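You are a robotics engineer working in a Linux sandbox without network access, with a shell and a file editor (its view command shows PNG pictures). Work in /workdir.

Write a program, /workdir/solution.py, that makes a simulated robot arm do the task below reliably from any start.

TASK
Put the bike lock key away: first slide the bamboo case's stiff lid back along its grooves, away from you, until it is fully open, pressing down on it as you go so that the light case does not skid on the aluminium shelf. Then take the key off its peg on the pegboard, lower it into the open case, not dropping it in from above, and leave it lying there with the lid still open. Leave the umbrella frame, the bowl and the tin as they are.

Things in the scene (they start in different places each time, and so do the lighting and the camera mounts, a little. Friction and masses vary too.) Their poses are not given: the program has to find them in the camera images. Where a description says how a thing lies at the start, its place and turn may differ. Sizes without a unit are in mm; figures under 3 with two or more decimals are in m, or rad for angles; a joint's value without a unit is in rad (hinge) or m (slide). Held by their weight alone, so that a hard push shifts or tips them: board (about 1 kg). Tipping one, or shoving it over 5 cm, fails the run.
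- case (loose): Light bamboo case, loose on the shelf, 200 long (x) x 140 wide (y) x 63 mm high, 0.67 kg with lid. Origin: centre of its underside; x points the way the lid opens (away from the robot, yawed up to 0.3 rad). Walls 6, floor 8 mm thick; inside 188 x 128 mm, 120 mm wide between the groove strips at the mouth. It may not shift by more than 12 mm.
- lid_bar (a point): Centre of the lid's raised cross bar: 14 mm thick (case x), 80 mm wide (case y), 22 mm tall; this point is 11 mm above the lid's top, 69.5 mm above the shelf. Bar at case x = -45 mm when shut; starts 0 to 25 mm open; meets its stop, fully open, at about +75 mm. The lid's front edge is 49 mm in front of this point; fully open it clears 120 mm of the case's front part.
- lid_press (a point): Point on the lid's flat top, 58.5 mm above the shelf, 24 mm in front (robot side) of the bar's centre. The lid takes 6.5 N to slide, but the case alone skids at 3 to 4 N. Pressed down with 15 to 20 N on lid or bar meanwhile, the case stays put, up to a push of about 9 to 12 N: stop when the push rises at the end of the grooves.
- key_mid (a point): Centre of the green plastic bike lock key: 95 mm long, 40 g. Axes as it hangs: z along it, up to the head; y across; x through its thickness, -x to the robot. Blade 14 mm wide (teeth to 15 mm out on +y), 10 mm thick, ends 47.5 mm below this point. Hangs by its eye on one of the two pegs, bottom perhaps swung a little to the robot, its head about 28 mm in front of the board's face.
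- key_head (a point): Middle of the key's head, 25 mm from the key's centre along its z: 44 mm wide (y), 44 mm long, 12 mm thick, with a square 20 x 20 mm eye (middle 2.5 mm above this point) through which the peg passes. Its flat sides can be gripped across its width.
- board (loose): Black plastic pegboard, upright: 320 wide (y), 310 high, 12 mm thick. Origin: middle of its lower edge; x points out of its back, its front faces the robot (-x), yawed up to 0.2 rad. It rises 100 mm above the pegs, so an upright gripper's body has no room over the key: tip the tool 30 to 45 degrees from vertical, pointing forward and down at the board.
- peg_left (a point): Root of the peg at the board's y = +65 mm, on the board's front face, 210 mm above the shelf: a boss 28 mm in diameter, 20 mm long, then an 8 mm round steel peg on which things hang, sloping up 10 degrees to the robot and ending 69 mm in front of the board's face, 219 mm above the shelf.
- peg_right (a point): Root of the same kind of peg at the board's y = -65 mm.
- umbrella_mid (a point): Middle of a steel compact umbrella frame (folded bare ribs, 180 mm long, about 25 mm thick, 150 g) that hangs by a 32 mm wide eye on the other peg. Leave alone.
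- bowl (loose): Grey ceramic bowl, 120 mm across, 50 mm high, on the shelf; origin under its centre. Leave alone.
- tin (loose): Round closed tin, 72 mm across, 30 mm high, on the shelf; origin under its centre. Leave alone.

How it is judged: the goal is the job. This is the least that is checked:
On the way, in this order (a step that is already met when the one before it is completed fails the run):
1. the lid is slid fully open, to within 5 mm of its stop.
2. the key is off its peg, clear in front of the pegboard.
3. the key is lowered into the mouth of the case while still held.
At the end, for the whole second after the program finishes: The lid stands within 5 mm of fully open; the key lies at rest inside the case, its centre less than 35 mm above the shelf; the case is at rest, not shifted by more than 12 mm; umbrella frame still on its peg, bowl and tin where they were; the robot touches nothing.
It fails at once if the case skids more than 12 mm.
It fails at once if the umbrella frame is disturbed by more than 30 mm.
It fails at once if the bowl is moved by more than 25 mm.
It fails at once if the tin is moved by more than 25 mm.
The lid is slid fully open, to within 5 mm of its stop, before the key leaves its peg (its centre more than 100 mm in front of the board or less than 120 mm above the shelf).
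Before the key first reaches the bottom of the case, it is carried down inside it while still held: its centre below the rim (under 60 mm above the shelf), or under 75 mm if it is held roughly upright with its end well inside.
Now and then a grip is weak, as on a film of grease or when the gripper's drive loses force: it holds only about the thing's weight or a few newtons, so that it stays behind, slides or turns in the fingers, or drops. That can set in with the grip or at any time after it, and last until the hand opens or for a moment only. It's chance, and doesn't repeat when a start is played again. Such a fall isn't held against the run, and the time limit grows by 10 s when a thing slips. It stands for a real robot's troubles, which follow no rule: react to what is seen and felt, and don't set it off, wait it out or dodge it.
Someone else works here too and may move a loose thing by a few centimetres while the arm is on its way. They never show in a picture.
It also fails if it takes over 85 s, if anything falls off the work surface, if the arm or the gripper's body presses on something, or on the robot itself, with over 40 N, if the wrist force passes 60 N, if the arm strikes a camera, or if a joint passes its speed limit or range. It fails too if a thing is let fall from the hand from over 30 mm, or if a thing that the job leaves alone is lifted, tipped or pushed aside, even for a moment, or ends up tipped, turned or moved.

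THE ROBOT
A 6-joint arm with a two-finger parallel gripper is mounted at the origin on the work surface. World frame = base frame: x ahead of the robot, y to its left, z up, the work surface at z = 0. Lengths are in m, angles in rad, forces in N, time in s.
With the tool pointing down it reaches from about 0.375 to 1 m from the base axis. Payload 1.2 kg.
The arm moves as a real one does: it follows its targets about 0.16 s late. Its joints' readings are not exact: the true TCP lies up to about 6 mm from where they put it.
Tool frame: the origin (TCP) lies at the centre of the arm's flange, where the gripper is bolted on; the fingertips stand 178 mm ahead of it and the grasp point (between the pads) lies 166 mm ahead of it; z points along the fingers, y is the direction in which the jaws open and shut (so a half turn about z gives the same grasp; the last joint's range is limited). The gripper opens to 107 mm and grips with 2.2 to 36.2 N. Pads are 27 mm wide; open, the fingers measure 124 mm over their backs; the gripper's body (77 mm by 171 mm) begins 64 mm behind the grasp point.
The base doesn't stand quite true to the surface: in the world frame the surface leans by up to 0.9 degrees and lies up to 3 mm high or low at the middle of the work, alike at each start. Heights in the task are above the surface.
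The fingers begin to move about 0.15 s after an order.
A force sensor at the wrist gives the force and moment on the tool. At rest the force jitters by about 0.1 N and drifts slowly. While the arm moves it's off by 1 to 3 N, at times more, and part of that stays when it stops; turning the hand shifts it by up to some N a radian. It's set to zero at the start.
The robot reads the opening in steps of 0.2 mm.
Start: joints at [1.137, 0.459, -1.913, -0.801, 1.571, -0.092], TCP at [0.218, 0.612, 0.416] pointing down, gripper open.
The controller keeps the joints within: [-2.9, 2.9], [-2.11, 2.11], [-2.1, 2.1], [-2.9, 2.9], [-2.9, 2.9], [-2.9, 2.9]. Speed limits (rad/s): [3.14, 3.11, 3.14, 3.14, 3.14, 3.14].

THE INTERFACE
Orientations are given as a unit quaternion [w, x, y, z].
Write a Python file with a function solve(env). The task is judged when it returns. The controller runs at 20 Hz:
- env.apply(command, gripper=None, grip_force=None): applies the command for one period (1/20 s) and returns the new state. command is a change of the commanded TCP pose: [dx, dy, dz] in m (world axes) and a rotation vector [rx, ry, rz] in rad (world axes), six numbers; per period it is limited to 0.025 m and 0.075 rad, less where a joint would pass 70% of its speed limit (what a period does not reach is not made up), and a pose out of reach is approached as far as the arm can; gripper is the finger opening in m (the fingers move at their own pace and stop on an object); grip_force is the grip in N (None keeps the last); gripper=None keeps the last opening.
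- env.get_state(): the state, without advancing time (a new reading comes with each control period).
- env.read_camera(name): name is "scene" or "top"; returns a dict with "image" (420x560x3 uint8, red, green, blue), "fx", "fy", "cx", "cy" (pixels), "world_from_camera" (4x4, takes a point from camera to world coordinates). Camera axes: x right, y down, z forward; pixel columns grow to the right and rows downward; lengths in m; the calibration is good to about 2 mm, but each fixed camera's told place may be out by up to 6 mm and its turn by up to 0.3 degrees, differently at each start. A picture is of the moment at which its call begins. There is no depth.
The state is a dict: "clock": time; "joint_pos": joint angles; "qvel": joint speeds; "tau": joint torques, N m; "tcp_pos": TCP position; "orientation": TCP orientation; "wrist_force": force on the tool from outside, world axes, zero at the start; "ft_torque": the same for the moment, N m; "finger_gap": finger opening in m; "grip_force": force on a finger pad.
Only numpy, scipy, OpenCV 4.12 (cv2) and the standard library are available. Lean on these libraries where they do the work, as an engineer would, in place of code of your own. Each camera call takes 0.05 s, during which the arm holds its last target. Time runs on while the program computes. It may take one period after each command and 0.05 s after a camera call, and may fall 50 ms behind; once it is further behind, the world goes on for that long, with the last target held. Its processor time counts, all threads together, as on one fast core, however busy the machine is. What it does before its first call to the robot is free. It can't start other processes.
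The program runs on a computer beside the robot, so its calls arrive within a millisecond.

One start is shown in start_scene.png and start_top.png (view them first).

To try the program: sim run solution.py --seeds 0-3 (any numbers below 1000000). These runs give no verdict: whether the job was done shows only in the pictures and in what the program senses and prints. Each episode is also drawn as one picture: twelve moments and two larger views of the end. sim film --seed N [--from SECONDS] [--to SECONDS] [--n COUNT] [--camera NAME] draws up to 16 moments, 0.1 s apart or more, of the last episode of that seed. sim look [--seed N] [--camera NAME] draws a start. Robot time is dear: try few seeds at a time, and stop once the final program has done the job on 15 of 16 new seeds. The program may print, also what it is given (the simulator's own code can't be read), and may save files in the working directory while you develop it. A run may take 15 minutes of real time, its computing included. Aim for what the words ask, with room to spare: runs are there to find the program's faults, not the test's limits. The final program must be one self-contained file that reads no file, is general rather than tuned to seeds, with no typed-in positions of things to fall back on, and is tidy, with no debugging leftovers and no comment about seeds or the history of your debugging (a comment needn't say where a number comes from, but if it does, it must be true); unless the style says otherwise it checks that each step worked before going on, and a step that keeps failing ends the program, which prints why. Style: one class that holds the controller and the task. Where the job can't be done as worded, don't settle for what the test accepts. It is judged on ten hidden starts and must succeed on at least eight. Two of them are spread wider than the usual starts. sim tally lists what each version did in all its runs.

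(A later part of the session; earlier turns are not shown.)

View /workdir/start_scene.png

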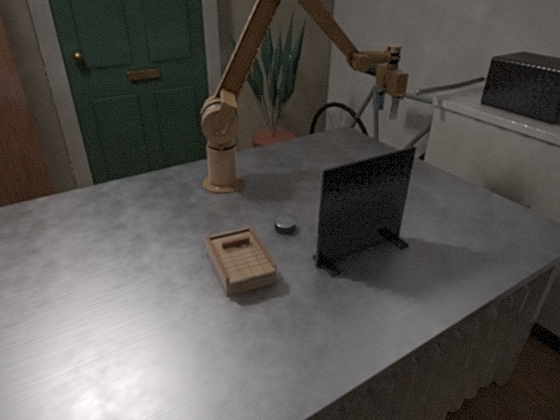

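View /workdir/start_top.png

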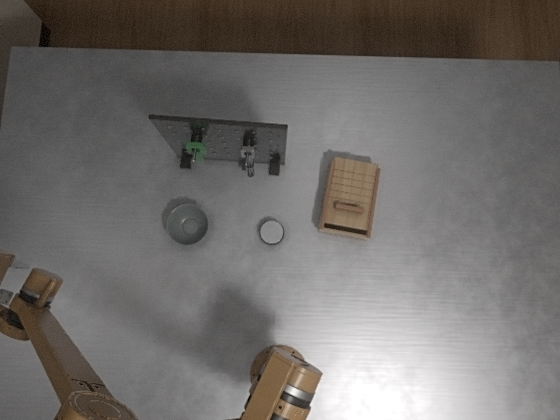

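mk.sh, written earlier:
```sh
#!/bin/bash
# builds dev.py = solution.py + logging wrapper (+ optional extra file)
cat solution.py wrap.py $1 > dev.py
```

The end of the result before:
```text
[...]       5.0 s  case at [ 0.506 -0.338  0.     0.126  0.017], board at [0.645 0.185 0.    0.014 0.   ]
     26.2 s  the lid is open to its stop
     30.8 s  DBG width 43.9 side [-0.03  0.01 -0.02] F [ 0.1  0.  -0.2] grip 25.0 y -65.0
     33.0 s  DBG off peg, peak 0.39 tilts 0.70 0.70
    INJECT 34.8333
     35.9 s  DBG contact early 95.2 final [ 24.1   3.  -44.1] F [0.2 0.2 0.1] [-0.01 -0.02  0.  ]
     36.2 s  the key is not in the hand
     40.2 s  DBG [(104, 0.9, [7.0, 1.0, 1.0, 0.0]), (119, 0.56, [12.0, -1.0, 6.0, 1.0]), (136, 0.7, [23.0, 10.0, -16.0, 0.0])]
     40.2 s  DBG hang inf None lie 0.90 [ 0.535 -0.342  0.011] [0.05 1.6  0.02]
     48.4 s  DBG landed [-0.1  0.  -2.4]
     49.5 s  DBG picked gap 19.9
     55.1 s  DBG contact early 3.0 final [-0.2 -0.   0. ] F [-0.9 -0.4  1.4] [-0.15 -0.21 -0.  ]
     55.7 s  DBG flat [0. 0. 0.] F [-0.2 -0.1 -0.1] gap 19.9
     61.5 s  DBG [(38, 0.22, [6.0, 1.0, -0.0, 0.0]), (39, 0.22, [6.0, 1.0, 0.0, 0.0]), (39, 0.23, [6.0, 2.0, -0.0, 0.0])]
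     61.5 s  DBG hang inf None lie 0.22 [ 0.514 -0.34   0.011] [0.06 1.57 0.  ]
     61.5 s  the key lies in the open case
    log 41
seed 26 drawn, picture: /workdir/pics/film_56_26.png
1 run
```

```bash
cd /workdir; cat > x2.py <<'E'

_s=KeyStower.survey
def _s2(s):
    _s(s); s.poses['case']+=[.03,-.025,0,.1,0]; s.poses['board']+=[-.02,.03,0,-.06,0]; s.poses['case'][4]+=0
KeyStower.survey=_s2
_p=KeyStower.press_on_lid
def _p2(s):
    _p(s)
    if not hasattr(s,'once'): s.once=1; s.poses['case'][4]+=0.02; s.poses['case'][:3]-=0.0*heading(s.poses['case'][3]); print('slide cut short')
KeyStower.press_on_lid=_p2
E
./mk.sh x2.py; sim run dev.py --seeds 31 | grep -v  -e "DBG bowl" -e "DBG tin"  | cut -c1-160
```

```text
seed 31: ran (72.55 s, 2.9 s of it while the program computed)
  peaks (forces smoothed over 0.04 s; joint_speed as a share of its limit): {'wrist_N': 23.31, 'joint_speed': 0.37}
  printed:
      5.0 s  case at [ 0.667 -0.209  0.    -0.006  0.013], board at [0.505 0.251 0.    0.188 0.   ]
     11.0 s  DBG case [ -30.5   24.8    0.  -100.4    0. ] 0.75 0.75
     11.0 s  the case has been moved by 39 mm
     12.0 s  DBG case [0.1 0.3 0.  1.1 0. ] 0.76 0.76
     15.2 s  DBG case [ 0.8  0.3  0.  -3.3  0. ] 0.74 0.74
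     16.8 s  DBG touch error -8.4 -3.8 tilt [ 0.3  -0.   -0.96]
     16.8 s  DBG lateral -2.2
    slide cut short
     23.3 s  DBG slid 94.9 of 86.8 push [1.7 2.1 1.8 1.7 1.7] 1.6 F [-6.  0. 18.]
     24.2 s  DBG board [ 22.  -36.2   0.   48.3   0. ] 0.67 0.67
     24.2 s  the board has been moved by 42 mm
     30.0 s  DBG case [ 1.5  0.4  0.  -0.8  0. ] 0.68 0.69
     30.0 s  DBG board [-1.   3.4  0.  14.3  0. ] 0.70 0.70
     32.5 s  DBG case [ 1.8 -0.1  0.  -3.8  0. ] 0.69 0.69
     32.5 s  DBG top [ -1.1   0.6   0.   -9.7 -18.1] 110.0 0.81
     32.5 s  DBG scene [ -3.3   0.6   0.    1.4 -14.8] 113.3 0.77
     32.5 s  the lid is only 112 mm open
     36.4 s  DBG case [-3.1  0.6  0.  -0.1  0. ] 0.77 0.77
     40.2 s  DBG case [ 0.2  0.   0.  -0.5  0. ] 0.74 0.74
     41.6 s  DBG touch error -3.2 -1.0 tilt [ 0.3  -0.   -0.96]
     41.6 s  DBG lateral 0.8
     44.1 s  DBG slid 8.1 of 8.3 push [1.6] 3.7 F [-8.  -0.2 18.6]
     45.0 s  DBG board [ 1.9 -1.1  0.  -3.7  0. ] 0.69 0.69
     48.6 s  DBG case [-2.5  0.3  0.  -3.5  0. ] 0.77 0.77
     48.6 s  DBG top [-0.3  0.3  0.  -8.4 -3.6] 116.4 0.81
     48.6 s  DBG scene [-2.9  0.6  0.   0.4  0.5] 120.5 0.77
     48.6 s  the lid is open to its stop
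     48.6 s  DBG board [ 2.9 -2.1  0.   1.7  0. ] 0.70 0.70
     53.2 s  DBG width 43.9 side [-0.07  0.04 -0.05] F [ 0.3 -0.3 -0.2] grip 25.0 y -65.0
     55.4 s  DBG off peg, peak 0.33 tilts 0.66 0.66
     58.3 s  DBG case [-0.8  0.6  0.  -3.8  0. ] 0.76 0.76
     61.4 s  DBG contact early -3.2 final [ 26.5  -0.2 -46. ] F [ 2.3 -0.3  5.9] [ 2.76 -0.76  0.  ]
     63.9 s  DBG flat [0. 0. 0.] F [-0.3  0.1  0.5] gap 43.9
     70.0 s  DBG case [-2.3  0.6  0.  -5.6  0. ] 0.78 0.78
     70.0 s  DBG board [ 1.7 -2.2  0.   1.6  0. ] 0.70 0.70
     70.0 s  DBG [(38, 0.24, [6.0, 125.0, -0.0, 0.0]), (39, 0.24, [6.0, 125.0, -0.0, -0.0]), (39, 0.25, [6.0, 125.0, -0.0, 0.0])]
     70.0 s  DBG hang inf None lie 0.24 [ 0.652 -0.214  0.008] [-0.06  1.57  0.  ]
     70.0 s  DBG case [-1.8  0.3  0.  -6.3  0. ] 0.78 0.78
     70.0 s  DBG top [-0.1  0.3  0.  -9.9 -3.3] 116.7 0.81
     70.0 s  DBG scene [ 3.1  0.4  0.   1.6 -4.2] 115.8 0.78
     70.0 s  the key lies in the open case
    log 42
seed 31 drawn, picture: /workdir/pics/film_57_31.png
1 run
```

```bash
cd /workdir; cp solution.py debug_version.py; python3 - <<'E'
exec(open('ed.py').read())
import re
s="\n".join(l for l in s.split("\n") if "DBG" not in l and not l.strip().startswith("peak="))
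done()
E
cat -n solution.py | sed -n '1,75p;330,1000p'; awk 'length>120' solution.py | wc -l
```

```text
     1	"""Slide the bamboo case open, take the key off its peg and lay it in the case.
     2	
     3	Poses of the case and the board are arrays [x, y, z, yaw, lid travel]. The key's frame has
     4	its origin in the middle of its head. Hand positions are those of the grasp point.
     5	"""
     6	import itertools
     7	from types import SimpleNamespace
     8	
     9	import cv2
    10	import numpy as np
    11	from scipy.interpolate import BPoly, make_interp_spline
    12	from scipy.ndimage import map_coordinates
    13	from scipy.optimize import approx_fprime, least_squares, minimize
    14	from scipy.spatial import cKDTree
    15	from scipy.spatial.transform import Rotation as Rot
    16	
    17	
    18	def boxes(*rows):
    19	    """Rows of (x0, x1, y0, y1, z0, z1) in mm, as an array of low and high corners in m."""
    20	    return np.array(rows, float).reshape(-1, 3, 2).transpose(0, 2, 1) / 1000
    21	
    22	
    23	DT = 0.05
    24	UP = np.array([0.0, 0.0, 1.0])
    25	SEEN = 0.5  # edge support from which an outline counts as found
    26	
    27	# Arm and hand
    28	SHOULDER, UPPER_ARM, FOREARM, WRIST_LINK, FLANGE, SIDE_OFFSET = 0.2636, 0.5184, 0.3791, 0.1538, 0.0402, 0.06
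    29	TOOL_MOUNT = Rot.from_matrix([[0, -1, 0], [0, 0, -1], [1, 0, 0]])
    30	JOINT_RANGE = np.array([2.8, 2.0, 2.08, 2.8, 2.8, 2.8])
    31	DRIFT = 4.0  # allowance for the force reading's shift as the hand turns, N per rad
    32	GRASP, TIP, FINGER = 0.166, 0.012, 0.0085
    33	HAND_BODY = boxes((-24, 24, -86, 86, -160, -64), (-56, -24, -16, 16, -100, -64))
    34	
    35	# Case
    36	CASE_WALLS = boxes((-100, 100, -70, 70, 0, 8), (-100, 100, 60, 70, 0, 63), (-100, 100, -70, -60, 0, 63),
    37	                   (-100, -94, -70, 70, 0, 63), (94, 100, -70, 70, 0, 53.5))
    38	UNDER_CASE = boxes((-100, 100, -70, 70, -100, 8))
    39	CASE_LID = boxes((-94, 98, -63, 63, 53.5, 58.5), (-52, -38, -40, 40, 58.5, 80.5))
    40	LID_TOP, BAR_FACE, LID_TRAVEL, CASE_FLOOR, KEY_PLACE = 0.0585, -0.052, 0.120, 0.008, -0.030
    41	CASE_RIM, PRESS, LID_SIGHT_ERROR = 0.063, 18.5, 0.007
    42	
    43	# Board and key
    44	BOARD = boxes((-6, 6, -160, 160, 0, 310), (-40, 58, 115, 146, 0, 6), (-40, 58, -146, -115, 0, 6))
    45	PEG_Y, PEG_END, PEG_SLOPE, HANGING_SWING = 0.065, -0.075, np.radians(10), 0.08
    46	OFF_PEG = -0.102  # board x at which the key and the fingers are past the peg's end
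    47	HANGING_HEAD = np.array([-0.034, 0.0, 0.2035])
    48	KEY = boxes((-6, 6, -22, 22, 12.5, 22), (-6, 6, -22, 22, -22, -7.5), (-6, 6, -22, -10, -22, 22),
    49	            (-6, 6, 10, 22, -22, 22), (-5, 5, -9, 9, -72.5, -22))
    50	KEY_TIP, KEY_MIDDLE, KEY_CENTROID, KEY_TOP = -0.0725, -0.025, -0.018, 0.022
    51	HEAD_WIDTH, BLADE_WIDTH = 0.044, 0.022
    52	FIRM_GRIP, LIGHT_GRIP = 25.0, 3.5
    53	PEG_TILT, LEAST_PEG_TILT = 0.70, 0.47
    54	PEG_GAP, RELEASE, HOVER = 0.080, 0.010, 0.095
    55	
    56	# Things to leave alone
    57	BOWL_PROFILE = np.array([[0, 3], [26, 3], [46, 24], [58, 49]]) / 1000
    58	BOWL_RIM, TIN_RIM = (0.060, 0.050), (0.036, 0.030)
    59	RIM_SEEN, BASE_ZONE = 0.58, 0.2
    60	NO_BOXES = boxes()
    61	
    62	
    63	# ---------------------------------------------------------------- geometry
    64	
    65	def about(axis, angle):
    66	    return Rot.from_euler(axis, angle)
    67	
    68	
    69	def heading(yaw):
    70	    return np.array([np.cos(yaw), np.sin(yaw), 0.0])
    71	
    72	
    73	def smooth(u):
    74	    return u * u * (3 - 2 * u)
    75	
   330	    mask = cv2.circle(np.zeros(green.shape, np.uint8), where, 45, 1, -1) & (green > 0.46 * peak)
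   331	    _, labels, stats, centroids = cv2.connectedComponentsWithStats(mask)
   332	    largest = 1 + stats[1:, cv2.CC_STAT_AREA].argmax()
   333	    mask = (labels == largest).astype(np.uint8)
   334	    return SimpleNamespace(view=view, centroid=centroids[largest],
   335	                           border=np.argwhere(mask - cv2.erode(mask, None))[:, ::-1],
   336	                           distance=cv2.distanceTransform(1 - mask, cv2.DIST_L2, 3))
   337	
   338	
   339	def fit_key(silhouette, place, start, hidden, prior):
   340	    """Fit place(x) -> (position, rotation) to the key's silhouette. Returns cost, pixel misfit and x."""
   341	    def key_points(x):
   342	        position, rotation = place(x)
   343	        return rotation.apply(KEY_EDGES) + position
   344	
   345	    def misfits(points):
   346	        pixels = project(silhouette.view, points)
   347	        outside = map_coordinates(silhouette.distance, pixels[seen].T[::-1], order=1, mode="nearest")
   348	        return np.r_[cKDTree(pixels).query(silhouette.border)[0], 0.6 * outside]
   349	
   350	    def residuals(x):
   351	        points = key_points(x)
   352	        return np.r_[prior(x, points), misfits(points)]
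   353	
   354	    for _ in range(2):
   355	        seen = ~hidden(silhouette.view, key_points(start))
   356	        fit = least_squares(residuals, start, jac=lambda x: approx_fprime(x, residuals, 0.1),
   357	                            loss="soft_l1", max_nfev=20, ftol=0.002)
   358	        start = fit.x
   359	    return fit.cost, np.mean(misfits(key_points(start)) ** 2), start
   360	
   361	
   362	MODELS = {"case": box_model(CASE_WALLS, CASE_LID), "board": box_model(BOARD),
   363	          "bowl": ring_model(*BOWL_RIM), "tin": ring_model(*TIN_RIM)}
   364	KEY_EDGES = box_edges(KEY, 0.0055)[0]
   365	BODY_POINTS = fill(HAND_BODY, 0.02)
   366	
   367	
   368	class KeyStower:
   369	    """The arm's controller and the task."""
   370	
   371	    def __init__(self, env):
   372	        cv2.setNumThreads(1)
   373	        self.env = env
   374	        self.state = env.get_state()
   375	        self.position, self.rotation = self.measured()
   376	        self.zero = np.zeros(6)
   377	        self.camera_shift = {"top": np.zeros(3), "scene": np.zeros(3)}
   378	        self.poses, self.scene_bias = {}, {}
   379	        self.peg_y = self.scene_eye = None
   380	        self.held = None  # the key's position and rotation in the hand
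   381	        self.lookout = inverse(np.array([0.10, 0.39, 0.27]), hand_rotation(1.25, 0.35))
   382	        self.tucked = inverse(np.array([0.31, 0.0, 0.24]), hand_rotation(0.0))
   383	
   384	    # ------------------------------------------------------------ motion and touch
   385	
   386	    def report(self, text):
   387	        print(f"{self.state['clock']:5.1f} s  {text}")
   388	
   389	    def measured(self):
   390	        rotation = Rot.from_quat(self.state["orientation"], scalar_first=True)
   391	        return self.state["tcp_pos"] + GRASP * rotation.apply(UP), rotation
   392	
   393	    def step(self, position=None, rotation=None, gap=None, grip=None):
   394	        position = self.position if position is None else position
   395	        rotation = self.rotation if rotation is None else rotation
   396	        shift = position - self.position - GRASP * (rotation.apply(UP) - self.rotation.apply(UP))
   397	        self.state = self.env.apply(np.r_[shift, (rotation * self.rotation.inv()).as_rotvec()], gap, grip)
   398	        self.position, self.rotation = position, rotation
   399	
   400	    def wait(self, seconds, gap=None, grip=None):
   401	        for _ in range(round(seconds / DT)):
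   402	            self.step(gap=gap, grip=grip)
   403	
   404	    def settle(self):
   405	        """Come to rest in free space and take over whatever the arm did not follow."""
   406	        self.wait(0.25)
   407	        for _ in range(20):
   408	            if np.abs(self.state["qvel"]).max() < 0.008:
   409	                break
   410	            self.step()
   411	        position, rotation = self.measured()
   412	        if np.linalg.norm(position - self.position) > 0.0015 or (rotation * self.rotation.inv()).magnitude() > 0.005:
   413	            self.position, self.rotation = position, rotation
   414	
   415	    def follow(self, path, speed=0.4, gap=None, stop=None):
   416	        """Follow path(0..1) with a smooth start and end. False if stop() cut it short."""
   417	        samples = [path(u) for u in np.linspace(0, 1, 9)]
   418	        seconds = 0.25
   419	        for (p0, r0), (p1, r1) in zip(samples, samples[1:]):
   420	            flange = p1 - p0 - GRASP * (r1.apply(UP) - r0.apply(UP))
   421	            length = max(np.linalg.norm(p1 - p0), np.linalg.norm(flange))
   422	            seconds = max(seconds, 12 * length / speed, 12 * (r1 * r0.inv()).magnitude() / 1.35)
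   423	        for u in np.linspace(0, 1, int(seconds / DT) + 2)[1:]:
   424	            self.step(*path(smooth(u)), gap=gap)
   425	            if stop and stop():
   426	                return False
   427	        return True
   428	
   429	    def move(self, position, rotation=None, **options):
   430	        start, turned = self.position, self.rotation
   431	        rotation = turned if rotation is None else rotation
   432	        if inverse(position, rotation) is None:
   433	            raise RuntimeError(f"the arm cannot reach {position.round(3)}")
   434	        turn = (rotation * turned.inv()).as_rotvec()
   435	        return self.follow(lambda u: (start + u * (position - start), Rot.from_rotvec(u * turn) * turned), **options)
   436	
   437	    def obstacle_distance(self, points, pegs=True):
   438	        """Distance from each point to the nearest known thing on the shelf."""
   439	        poses = self.poses
   440	        board = np.concatenate([BOARD, peg_boxes(self.peg_y)]) if pegs else BOARD
   441	        case = np.concatenate([case_boxes(poses["case"]), UNDER_CASE])
   442	        distances = [box_distance(to_local(poses["case"], points), case),
   443	                     box_distance(to_local(poses["board"], points), board)]
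   444	        for name, distance in (("bowl", bowl_distance), ("tin", tin_distance)):
   445	            if name in poses:
   446	                distances.append(distance(points - poses[name][:3]))
   447	        return np.min(distances, 0)
   448	
   449	    def clearance(self, joints, gap, with_key=False, margin=0.0):
   450	        """Least room around the arm, the hand and the key in it."""
   451	        if joints is None or (np.abs(joints) > JOINT_RANGE + 0.015).any():
   452	            return -1.0
   453	        position, rotation = forward(joints)
   454	        hand = [BODY_POINTS, fill(finger_boxes(gap), 0.014)]
   455	        if with_key:
   456	            hand.append(self.held[1].apply(KEY_EDGES[::5]) + self.held[0])
   457	        centres, radii = arm_balls(joints)
   458	        distances = self.obstacle_distance(np.vstack([centres, rotation.apply(np.vstack(hand)) + position]))
   459	        distances[:len(radii)] -= radii + margin
   460	        return distances.min()
   461	
   462	    def plan_route(self, start, goal, gap):
   463	        """A curve in joint space that draws in towards the base as far as clearance needs."""
   464	        with_key = self.held is not None
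   465	        wanted = min(0.035, *(0.8 * self.clearance(end, gap, with_key) for end in (start, goal)))
   466	        straight = np.linspace(start, goal, 4)
   467	        best_room, best = 0.004, None
   468	        for share, posture in itertools.product((0, 0.3, 0.6, 0.9, 1.2, 1.5), (self.lookout, self.tucked)):
   469	            drawn_in = np.array([start, [start[0], *posture[1:4], *start[4:]], [goal[0], *posture[1:4], *goal[4:]], goal])
   470	            curve = BPoly((straight + share * (drawn_in - straight))[:, None], [0, 1])
   471	            room = np.inf
   472	            for joints in curve(np.linspace(0, 1, 22)[1:-1]):
   473	                room = min(room, self.clearance(joints, gap, with_key))
   474	                if room < min(best_room, wanted):
   475	                    break
   476	            if room >= wanted:
   477	                return curve
   478	            if room > best_room:
   479	                best_room, best = room, curve
   480	        if best is None:
   481	            raise RuntimeError("there is no clear way for the arm")
   482	        return best
   483	
   484	    def travel(self, position, rotation, gap=None, stop=None):
   485	        """Go somewhere round the obstacles and come to rest. False if stop() cut it short."""
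   486	        start, goal = inverse(self.position, self.rotation, slack=0.03), inverse(position, rotation)
   487	        if start is None or goal is None:
   488	            raise RuntimeError(f"the arm cannot reach {position.round(3)}")
   489	        curve = self.plan_route(start, goal, max(gap or 0, self.state["finger_gap"]))
   490	        arrived = self.follow(lambda u: forward(curve(u)), 0.45, gap, stop)
   491	        self.settle()
   492	        return arrived
   493	
   494	    def wrench(self):
   495	        return np.r_[self.state["wrist_force"], self.state["ft_torque"]]
   496	
   497	    def mean_wrench(self):
   498	        readings = []
   499	        for _ in range(4):
   500	            self.step()
   501	            readings.append(self.wrench())
   502	        return np.mean(readings, 0)
   503	
   504	    def tare(self):
   505	        self.zero = self.mean_wrench()
   506	
   507	    def force(self):
   508	        return (self.wrench() - self.zero)[:3]
   509	
   510	    def side_force(self):
   511	        """Force across the fingertips, from the moment, which is far quieter than the force."""
   512	        return np.cross((self.wrench() - self.zero)[3:], self.rotation.apply(UP)) / (GRASP + TIP / 2)
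   513	
   514	    def creep(self, direction, distance, speed, touched):
   515	        """Advance until touched(); returns where the hand was then, or None."""
   516	        for _ in range(int(distance / speed / DT) + 4):
   517	            self.step(self.position + direction * speed * DT)
   518	            if touched():
   519	                return self.measured()[0]
   520	        return None
   521	
   522	    def fold_wrist(self):
   523	        """Swing the wrist over: in its starting posture the hand cannot get near the base."""
   524	        for _ in range(3):
   525	            start = self.state["joint_pos"]
   526	            self.follow(lambda u: forward(start + u * (self.lookout - start)), gap=0.0)
   527	            self.settle()
   528	            if np.abs(self.state["joint_pos"] - self.lookout).max() < 0.3:
   529	                return
   530	        raise RuntimeError("the wrist did not fold over")
   531	
   532	    # ------------------------------------------------------------ looking
   533	
   534	    def look(self, camera, count=2):
   535	        shots = [self.env.read_camera(camera) for _ in range(count)]
   536	        return make_view(shots, self.camera_shift[camera], self.state)
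   537	
   538	    def find_case(self, view):
   539	        fits = []
   540	        for area, centroid in blobs(view.warm):
   541	            spot = unproject(view, centroid, 0.04)
   542	            metres_per_pixel = (spot - view.eye) @ view.axes[:, 2] / view.focal[0]
< truncated lines 289-487 >
...ras' way."""
   742	        self.has_moved("case")
   743	        openings = []
   744	        for camera, bias in (("top", 0), ("scene", self.scene_bias["case"])):
   745	            guess = self.poses["case"] + bias
   746	            pose, support = fit_outline(self.look(camera), MODELS["case"], guess, 0.008, 0, 0.015)
   747	            if support > SEEN:
   748	                openings.append(pose[4])
   749	        if not openings:
   750	            raise RuntimeError("the case is not to be seen")
   751	        return np.mean(openings)
   752	
   753	    def open_lid(self):
   754	        for _ in range(3):
   755	            at_stop = self.slide_lid()
   756	            if self.has_moved("board"):
   757	                self.look_over()
   758	            self.stand_before_peg()
   759	            opening = self.lid_opening()
   760	            if at_stop and opening > LID_TRAVEL - LID_SIGHT_ERROR:
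   761	                self.report("the lid is open to its stop")
   762	                return
   763	            self.report(f"the lid is only {1000 * opening:.0f} mm open")
   764	            self.poses["case"][4] = min(opening, LID_TRAVEL)
   765	        raise RuntimeError("the lid will not open fully")
   766	
   767	    # ------------------------------------------------------------ the key on its peg
   768	
   769	    def on_peg(self, x):
   770	        """Middle of the key's head if it hung at this board x."""
   771	        rise = np.tan(PEG_SLOPE) * (HANGING_HEAD[0] - x)
   772	        return to_world(self.poses["board"], [x, self.peg_y, HANGING_HEAD[2] + rise])
   773	
   774	    def steepest_tilt(self, position, limit):
   775	        """The largest tilt towards the board, up to a limit, that reaches here and just above."""
   776	        for tilt in np.arange(limit, 0, -0.04):
   777	            rotation = hand_rotation(self.poses["board"][3], tilt)
   778	            if all(inverse(position + lift * UP, rotation) is not None for lift in (-0.004, 0.008)):
   779	                return tilt
   780	        raise RuntimeError("the key's peg is out of reach")
   781	
   782	    def stand_before_peg(self):
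   783	        """Returns the hand's tilt, which a board near the base forces down."""
   784	        tilt = self.steepest_tilt(self.on_peg(OFF_PEG - 0.006), PEG_TILT)
   785	        rotation = hand_rotation(self.poses["board"][3], tilt)
   786	        if np.linalg.norm(self.position - self.on_peg(OFF_PEG)) > 0.003 or not rotation.approx_equal(self.rotation, 0.02):
   787	            self.travel(self.on_peg(OFF_PEG), rotation, gap=PEG_GAP)
   788	        return tilt
   789	
   790	    def grip_slipped(self):
   791	        return self.state["finger_gap"] < 0.006
   792	
   793	    def grip_is_weak(self):
   794	        return self.state["grip_force"] < 0.3 * FIRM_GRIP
   795	
   796	    def give_way(self, threshold):
   797	        """A small step along the jaws, away from a sideways push."""
   798	        jaws = self.rotation.apply([0, 1, 0])
   799	        push = self.side_force() @ jaws
   800	        return jaws * np.sign(push) * np.clip(0.0006 * abs(push), 0.0004, 0.001) * (abs(push) > threshold)
   801	
   802	    def close_on_head(self):
   803	        """Close slowly, centring the hand on the key. True if the fingers hold its head."""
   804	        self.wait(0.2)
   805	        self.tare()
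   806	        gap = PEG_GAP - 0.012
   807	        for _ in range(3):
   808	            for _ in range(70):
   809	                shift = self.give_way(0.14)
   810	                gap = max(gap, self.state["finger_gap"] - 0.001) if shift.any() else gap - 0.001
   811	                self.step(self.position + shift, gap=gap, grip=LIGHT_GRIP)
   812	                if gap < HEAD_WIDTH - 0.005 or self.state["finger_gap"] < HEAD_WIDTH + 0.002:
   813	                    break
   814	            for grip in np.linspace(LIGHT_GRIP, FIRM_GRIP, 10):
   815	                self.step(self.position + self.give_way(0.3), gap=0.0, grip=grip)
   816	            if not self.grip_is_weak():
   817	                return abs(self.state["finger_gap"] - HEAD_WIDTH) < 0.005
   818	            self.report("the grip is weak: gripping again")
   819	            gap = HEAD_WIDTH + 0.014
   820	            self.wait(0.5, gap=gap)
   821	        return False
   822	
   823	    def draw_off(self, x, tilt, end_tilt):
   824	        """Lift the key clear in its eye and follow the peg. False if it slips or catches."""
   825	        drift = DRIFT * (tilt - end_tilt)
   826	        self.move(self.position + 0.0045 * UP, speed=0.03)
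   827	        along_peg = self.on_peg(OFF_PEG + 0.004) - self.on_peg(x)
   828	        shares = smooth(np.linspace(0, 1, int(np.linalg.norm(along_peg) / (0.035 * DT)) + 1))
   829	        for before, share in itertools.pairwise(shares):
   830	            self.step(self.position + (share - before) * along_peg + self.give_way(0.3 + share * drift),
   831	                      hand_rotation(self.poses["board"][3], tilt + share * (end_tilt - tilt)))
   832	            safe_to_let_go = x + share * (OFF_PEG - x) > PEG_END + 0.012
   833	            if (self.state["finger_gap"] < HEAD_WIDTH - 0.003 or (safe_to_let_go and self.grip_is_weak())
   834	                    or np.linalg.norm(self.side_force()) > 2.0 + share * drift):
   835	                return False
   836	        return True
   837	
   838	    def take_from_peg(self, x):
   839	        """Take the key that hangs at this board x by its head. False if it did not come along."""
   840	        for _ in range(4):
   841	            outer_tilt = self.stand_before_peg()
   842	            if not self.has_moved("board"):
   843	                break
   844	            self.look_over()
   845	        else:
   846	            raise RuntimeError("the board does not stay in one place")
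   847	        standoff, yaw = (self.position, self.rotation), self.poses["board"][3]
   848	        ahead, tilt = heading(yaw), max(outer_tilt, LEAST_PEG_TILT)
   849	        target = self.on_peg(x) - 0.004 * ahead
   850	        self.tare()
   851	        bump = 0.8 + DRIFT * (tilt - outer_tilt)
   852	        if not self.move(target, hand_rotation(yaw, tilt), speed=0.06, stop=lambda: np.linalg.norm(self.side_force()) > bump):
   853	            self.report("the fingers touched something on their way to the key")
   854	            self.step(self.measured()[0] - 0.008 * ahead)
   855	        if (target - self.position) @ ahead < 0.018 and self.close_on_head():
   856	            back = self.rotation.inv()
   857	            self.held = back.apply(0.004 * ahead), back * Rot.from_euler("ZY", [yaw, HANGING_SWING])
   858	            if self.draw_off(x, tilt, outer_tilt):
   859	                clear = self.position - 0.025 * ahead
   860	                self.move(clear, hand_rotation(yaw, self.steepest_tilt(clear, LEAST_PEG_TILT)), speed=0.2)
   861	                return True
   862	        self.held = None
   863	        self.step(self.measured()[0], gap=PEG_GAP)
   864	        self.wait(0.45)
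   865	        self.move(*standoff, speed=0.1)
   866	        return False
   867	
   868	    # ------------------------------------------------------------ a key that got away
   869	
   870	    def locate_key(self):
   871	        """Returns (board x, None) for a key that hangs, or (None, pose) for one that lies."""
   872	        top, floor = self.look_over(), self.poses["case"][2]
   873	        key = key_silhouette(top)
   874	        if key is None:
   875	            raise RuntimeError("the key is not to be seen")
   876	        spot = unproject(top, key.centroid, floor)
   877	        self.find_bowl_and_tin(top, spot)
   878	        hanging_misfit, peg_x = self.fit_hanging(key)
   879	        if peg_x is not None and to_local(self.poses["board"], spot)[0] > 0:
   880	            return peg_x, None  # seen against the board's face, so it cannot be on the shelf
   881	        lying_misfit, lying = self.fit_lying(key)
   882	        return (peg_x, None) if hanging_misfit < lying_misfit else (None, lying)
   883	
   884	    def fit_hanging(self, key):
   885	        yaw = self.poses["board"][3]
   886	        if np.linalg.norm(project(key.view, self.on_peg(-0.05)) - key.centroid) > 20:
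   887	            return np.inf, None
   888	
   889	        def place(x):
   890	            return (self.on_peg(HANGING_HEAD[0] - 0.004 * x[0]) + 0.002 * x[1] * heading(yaw + np.pi / 2),
   891	                    Rot.from_euler("ZY", [yaw + 0.05 * x[2], HANGING_SWING + 0.05 * x[3]]))
   892	
   893	        def on_the_peg(x, _):
   894	            return np.r_[5 * (x[0] - np.clip(x[0], -1, 10)), 0.5 * x[1:]]
   895	
   896	        _, misfit, best = fit_key(key, place, np.zeros(4), self.hidden, on_the_peg)
   897	        return misfit, HANGING_HEAD[0] - 0.004 * max(best[0], 0)
   898	
   899	    def fit_lying(self, key):
   900	        floor, on_blade = self.poses["case"][2], KEY_EDGES[::3, 2] < -0.04
   901	
   902	        def room(points):
   903	            return np.minimum(self.obstacle_distance(points, pegs=False), points[:, 2] - floor)
   904	
   905	        def place(x):
   906	            rotation = Rot.from_euler("ZYZ", 0.05 * x[3:] + [0, np.pi / 2, 0])
   907	            middle = unproject(key.view, key.centroid + x[:2], floor + 0.002 * x[2])
   908	            return middle - rotation.apply(UP) * KEY_CENTROID, rotation
   909	
   910	        def resting(x, points):
   911	            """Sunk into nothing, supported under both head and blade, low and not rolled over."""
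   912	            gaps = room(points[::3])
   913	            supports = np.maximum([gaps[on_blade].min(), gaps[~on_blade].min()], 0)
   914	            return np.r_[1000 * np.minimum(gaps + 0.001, 0), 1500 * supports, 2 * x[2], 0.5 * x[4], 3 * x[5]]
   915	
   916	        def lowered(yaw, pitch):
   917	            """Start from where the key, let down from above, first touches something."""
   918	            for height in np.arange(45.0, 2, -1.5):
   919	                x = np.array([0, 0, height, yaw / 0.05, pitch / 0.05, 0])
   920	                position, rotation = place(x)
   921	                if np.mean(room(rotation.apply(KEY_EDGES[::3]) + position) < 0.002) > 0.04:
   922	                    break
   923	            return x
   924	
   925	        direction = np.linalg.eigh(np.cov(key.border.T))[1][:, 1]
   926	        axis = unproject(key.view, key.centroid + direction, 0) - unproject(key.view, key.centroid, 0)
   927	        yaw = np.arctan2(axis[1], axis[0])
   928	        fits = [fit_key(key, place, lowered(yaw + turn, pitch), self.hidden, resting)
   929	                for turn in (0, np.pi) for pitch in (0, -0.5, 0.5)]
   930	        _, misfit, best = min(fits, key=lambda fit: fit[0])
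   931	        return misfit, place(best)
   932	
   933	    def plan_pick(self, head, attitude):
   934	        """The plainest grip on a lying key that has room: place, rotation and opening."""
   935	        axis = attitude.apply(UP)
   936	        yaw = np.arctan2(axis[1], axis[0])
   937	        options = []
   938	        for (along, width), tilt, skew, turn, spare in itertools.product(
   939	                ((0.0, HEAD_WIDTH), (-0.040, BLADE_WIDTH), (-0.056, BLADE_WIDTH)),
   940	                (0, 0.3, -0.3, 0.5, -0.5, 0.7, -0.7, 0.9, -0.9), (0, 0.25, -0.25, 0.5, -0.5), (0, np.pi),
   941	                (0.032, 0.018)):
   942	            rotation = hand_rotation(yaw + skew + turn, tilt)
   943	            corners = tip_corners(rotation)
   944	            lowest = corners[corners[:, 2] < corners[:, 2].min() + 1e-4].mean(0)
   945	            position = head + along * axis - lowest * [0.6, 0.6, 1] - 0.004 * UP
   946	            gap = width * np.cos(skew) + (0.044 if along == 0 else 0.027) * abs(np.sin(skew)) + spare
   947	            options.append((abs(tilt) + 2 * abs(skew) - 10 * along + 50 * (0.032 - spare), position, rotation, gap))
   948	        best = None
   949	        for awkward, position, rotation, gap in sorted(options, key=lambda option: option[0]):
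   950	            if best and 0.012 - 0.003 * awkward < best[0]:
   951	                break
   952	            room = self.clearance(inverse(position + 0.005 * UP, rotation), gap, margin=0.008)
   953	            if room > 0.002:
   954	                lifted = (inverse(position + share * self.way_out(rotation), rotation) for share in (0.33, 0.66, 1))
   955	                room = min(room, *(self.clearance(joints, gap, margin=0.008) for joints in lifted))
   956	            merit = min(room, 0.012) - 0.003 * awkward
   957	            if room > 0.002 and (best is None or merit > best[0]):
   958	                best = merit, position, rotation, gap
   959	        if best is None:
   960	            raise RuntimeError("the key lies where the hand cannot get at it")
   961	        return best[1:]
   962	
   963	    @staticmethod
   964	    def way_out(rotation):
   965	        """From a grip on the shelf to a place above it, partly back along the fingers."""
   966	        return 0.1 * UP - 0.04 * rotation.apply(UP) * [1, 1, 0]
   967	
   968	    def draw_from_under_lid(self, head, attitude):
   969	        """Bring the gripped key out into the case's mouth. Returns the shift made."""
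   970	        case = self.poses["case"]
   971	        rearmost = to_local(case, attitude.apply(KEY_EDGES) + head)[:, 0].max()
   972	        shift = -max(rearmost + 0.008 - (CASE_LID[0, 0, 0] + case[4]), 0) * heading(case[3])
   973	        self.move(self.position + 0.003 * UP)
   974	        self.move(self.position + shift, speed=0.05)
   975	        return shift
   976	
   977	    def pick_up(self, head, attitude):
   978	        """Pick a lying key up. False if it is not in the hand afterwards."""
   979	        position, rotation, gap = self.plan_pick(head, attitude)
   980	        above = position + self.way_out(rotation)
   981	        self.travel(above, rotation, gap=gap)
   982	        self.tare()
   983	
   984	        def touched():
   985	            return self.force()[2] > 2.5 or np.linalg.norm(self.side_force()) > 0.7
   986	
   987	        landed = None
   988	        if self.move(position + 0.12 * (above - position), speed=0.1, stop=touched):
   989	            landed = self.creep(-self.way_out(rotation) / 0.1, 0.022, 0.015, touched)
   990	        else:
   991	            landed = self.measured()[0]
   992	        if landed is not None:
   993	            self.step(landed + 0.0015 * UP)
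   994	        if self.position[2] < position[2] + 0.008:
   995	            for opening in np.linspace(gap, 0, 14):
   996	                self.step(gap=opening, grip=8.0)
   997	            self.wait(0.4, grip=FIRM_GRIP)
   998	            if not self.grip_slipped():
   999	                across = rotation.apply([0, 1, 0])
  1000	                across *= np.sign(across @ attitude.apply([0, 1, 0]))
4
```

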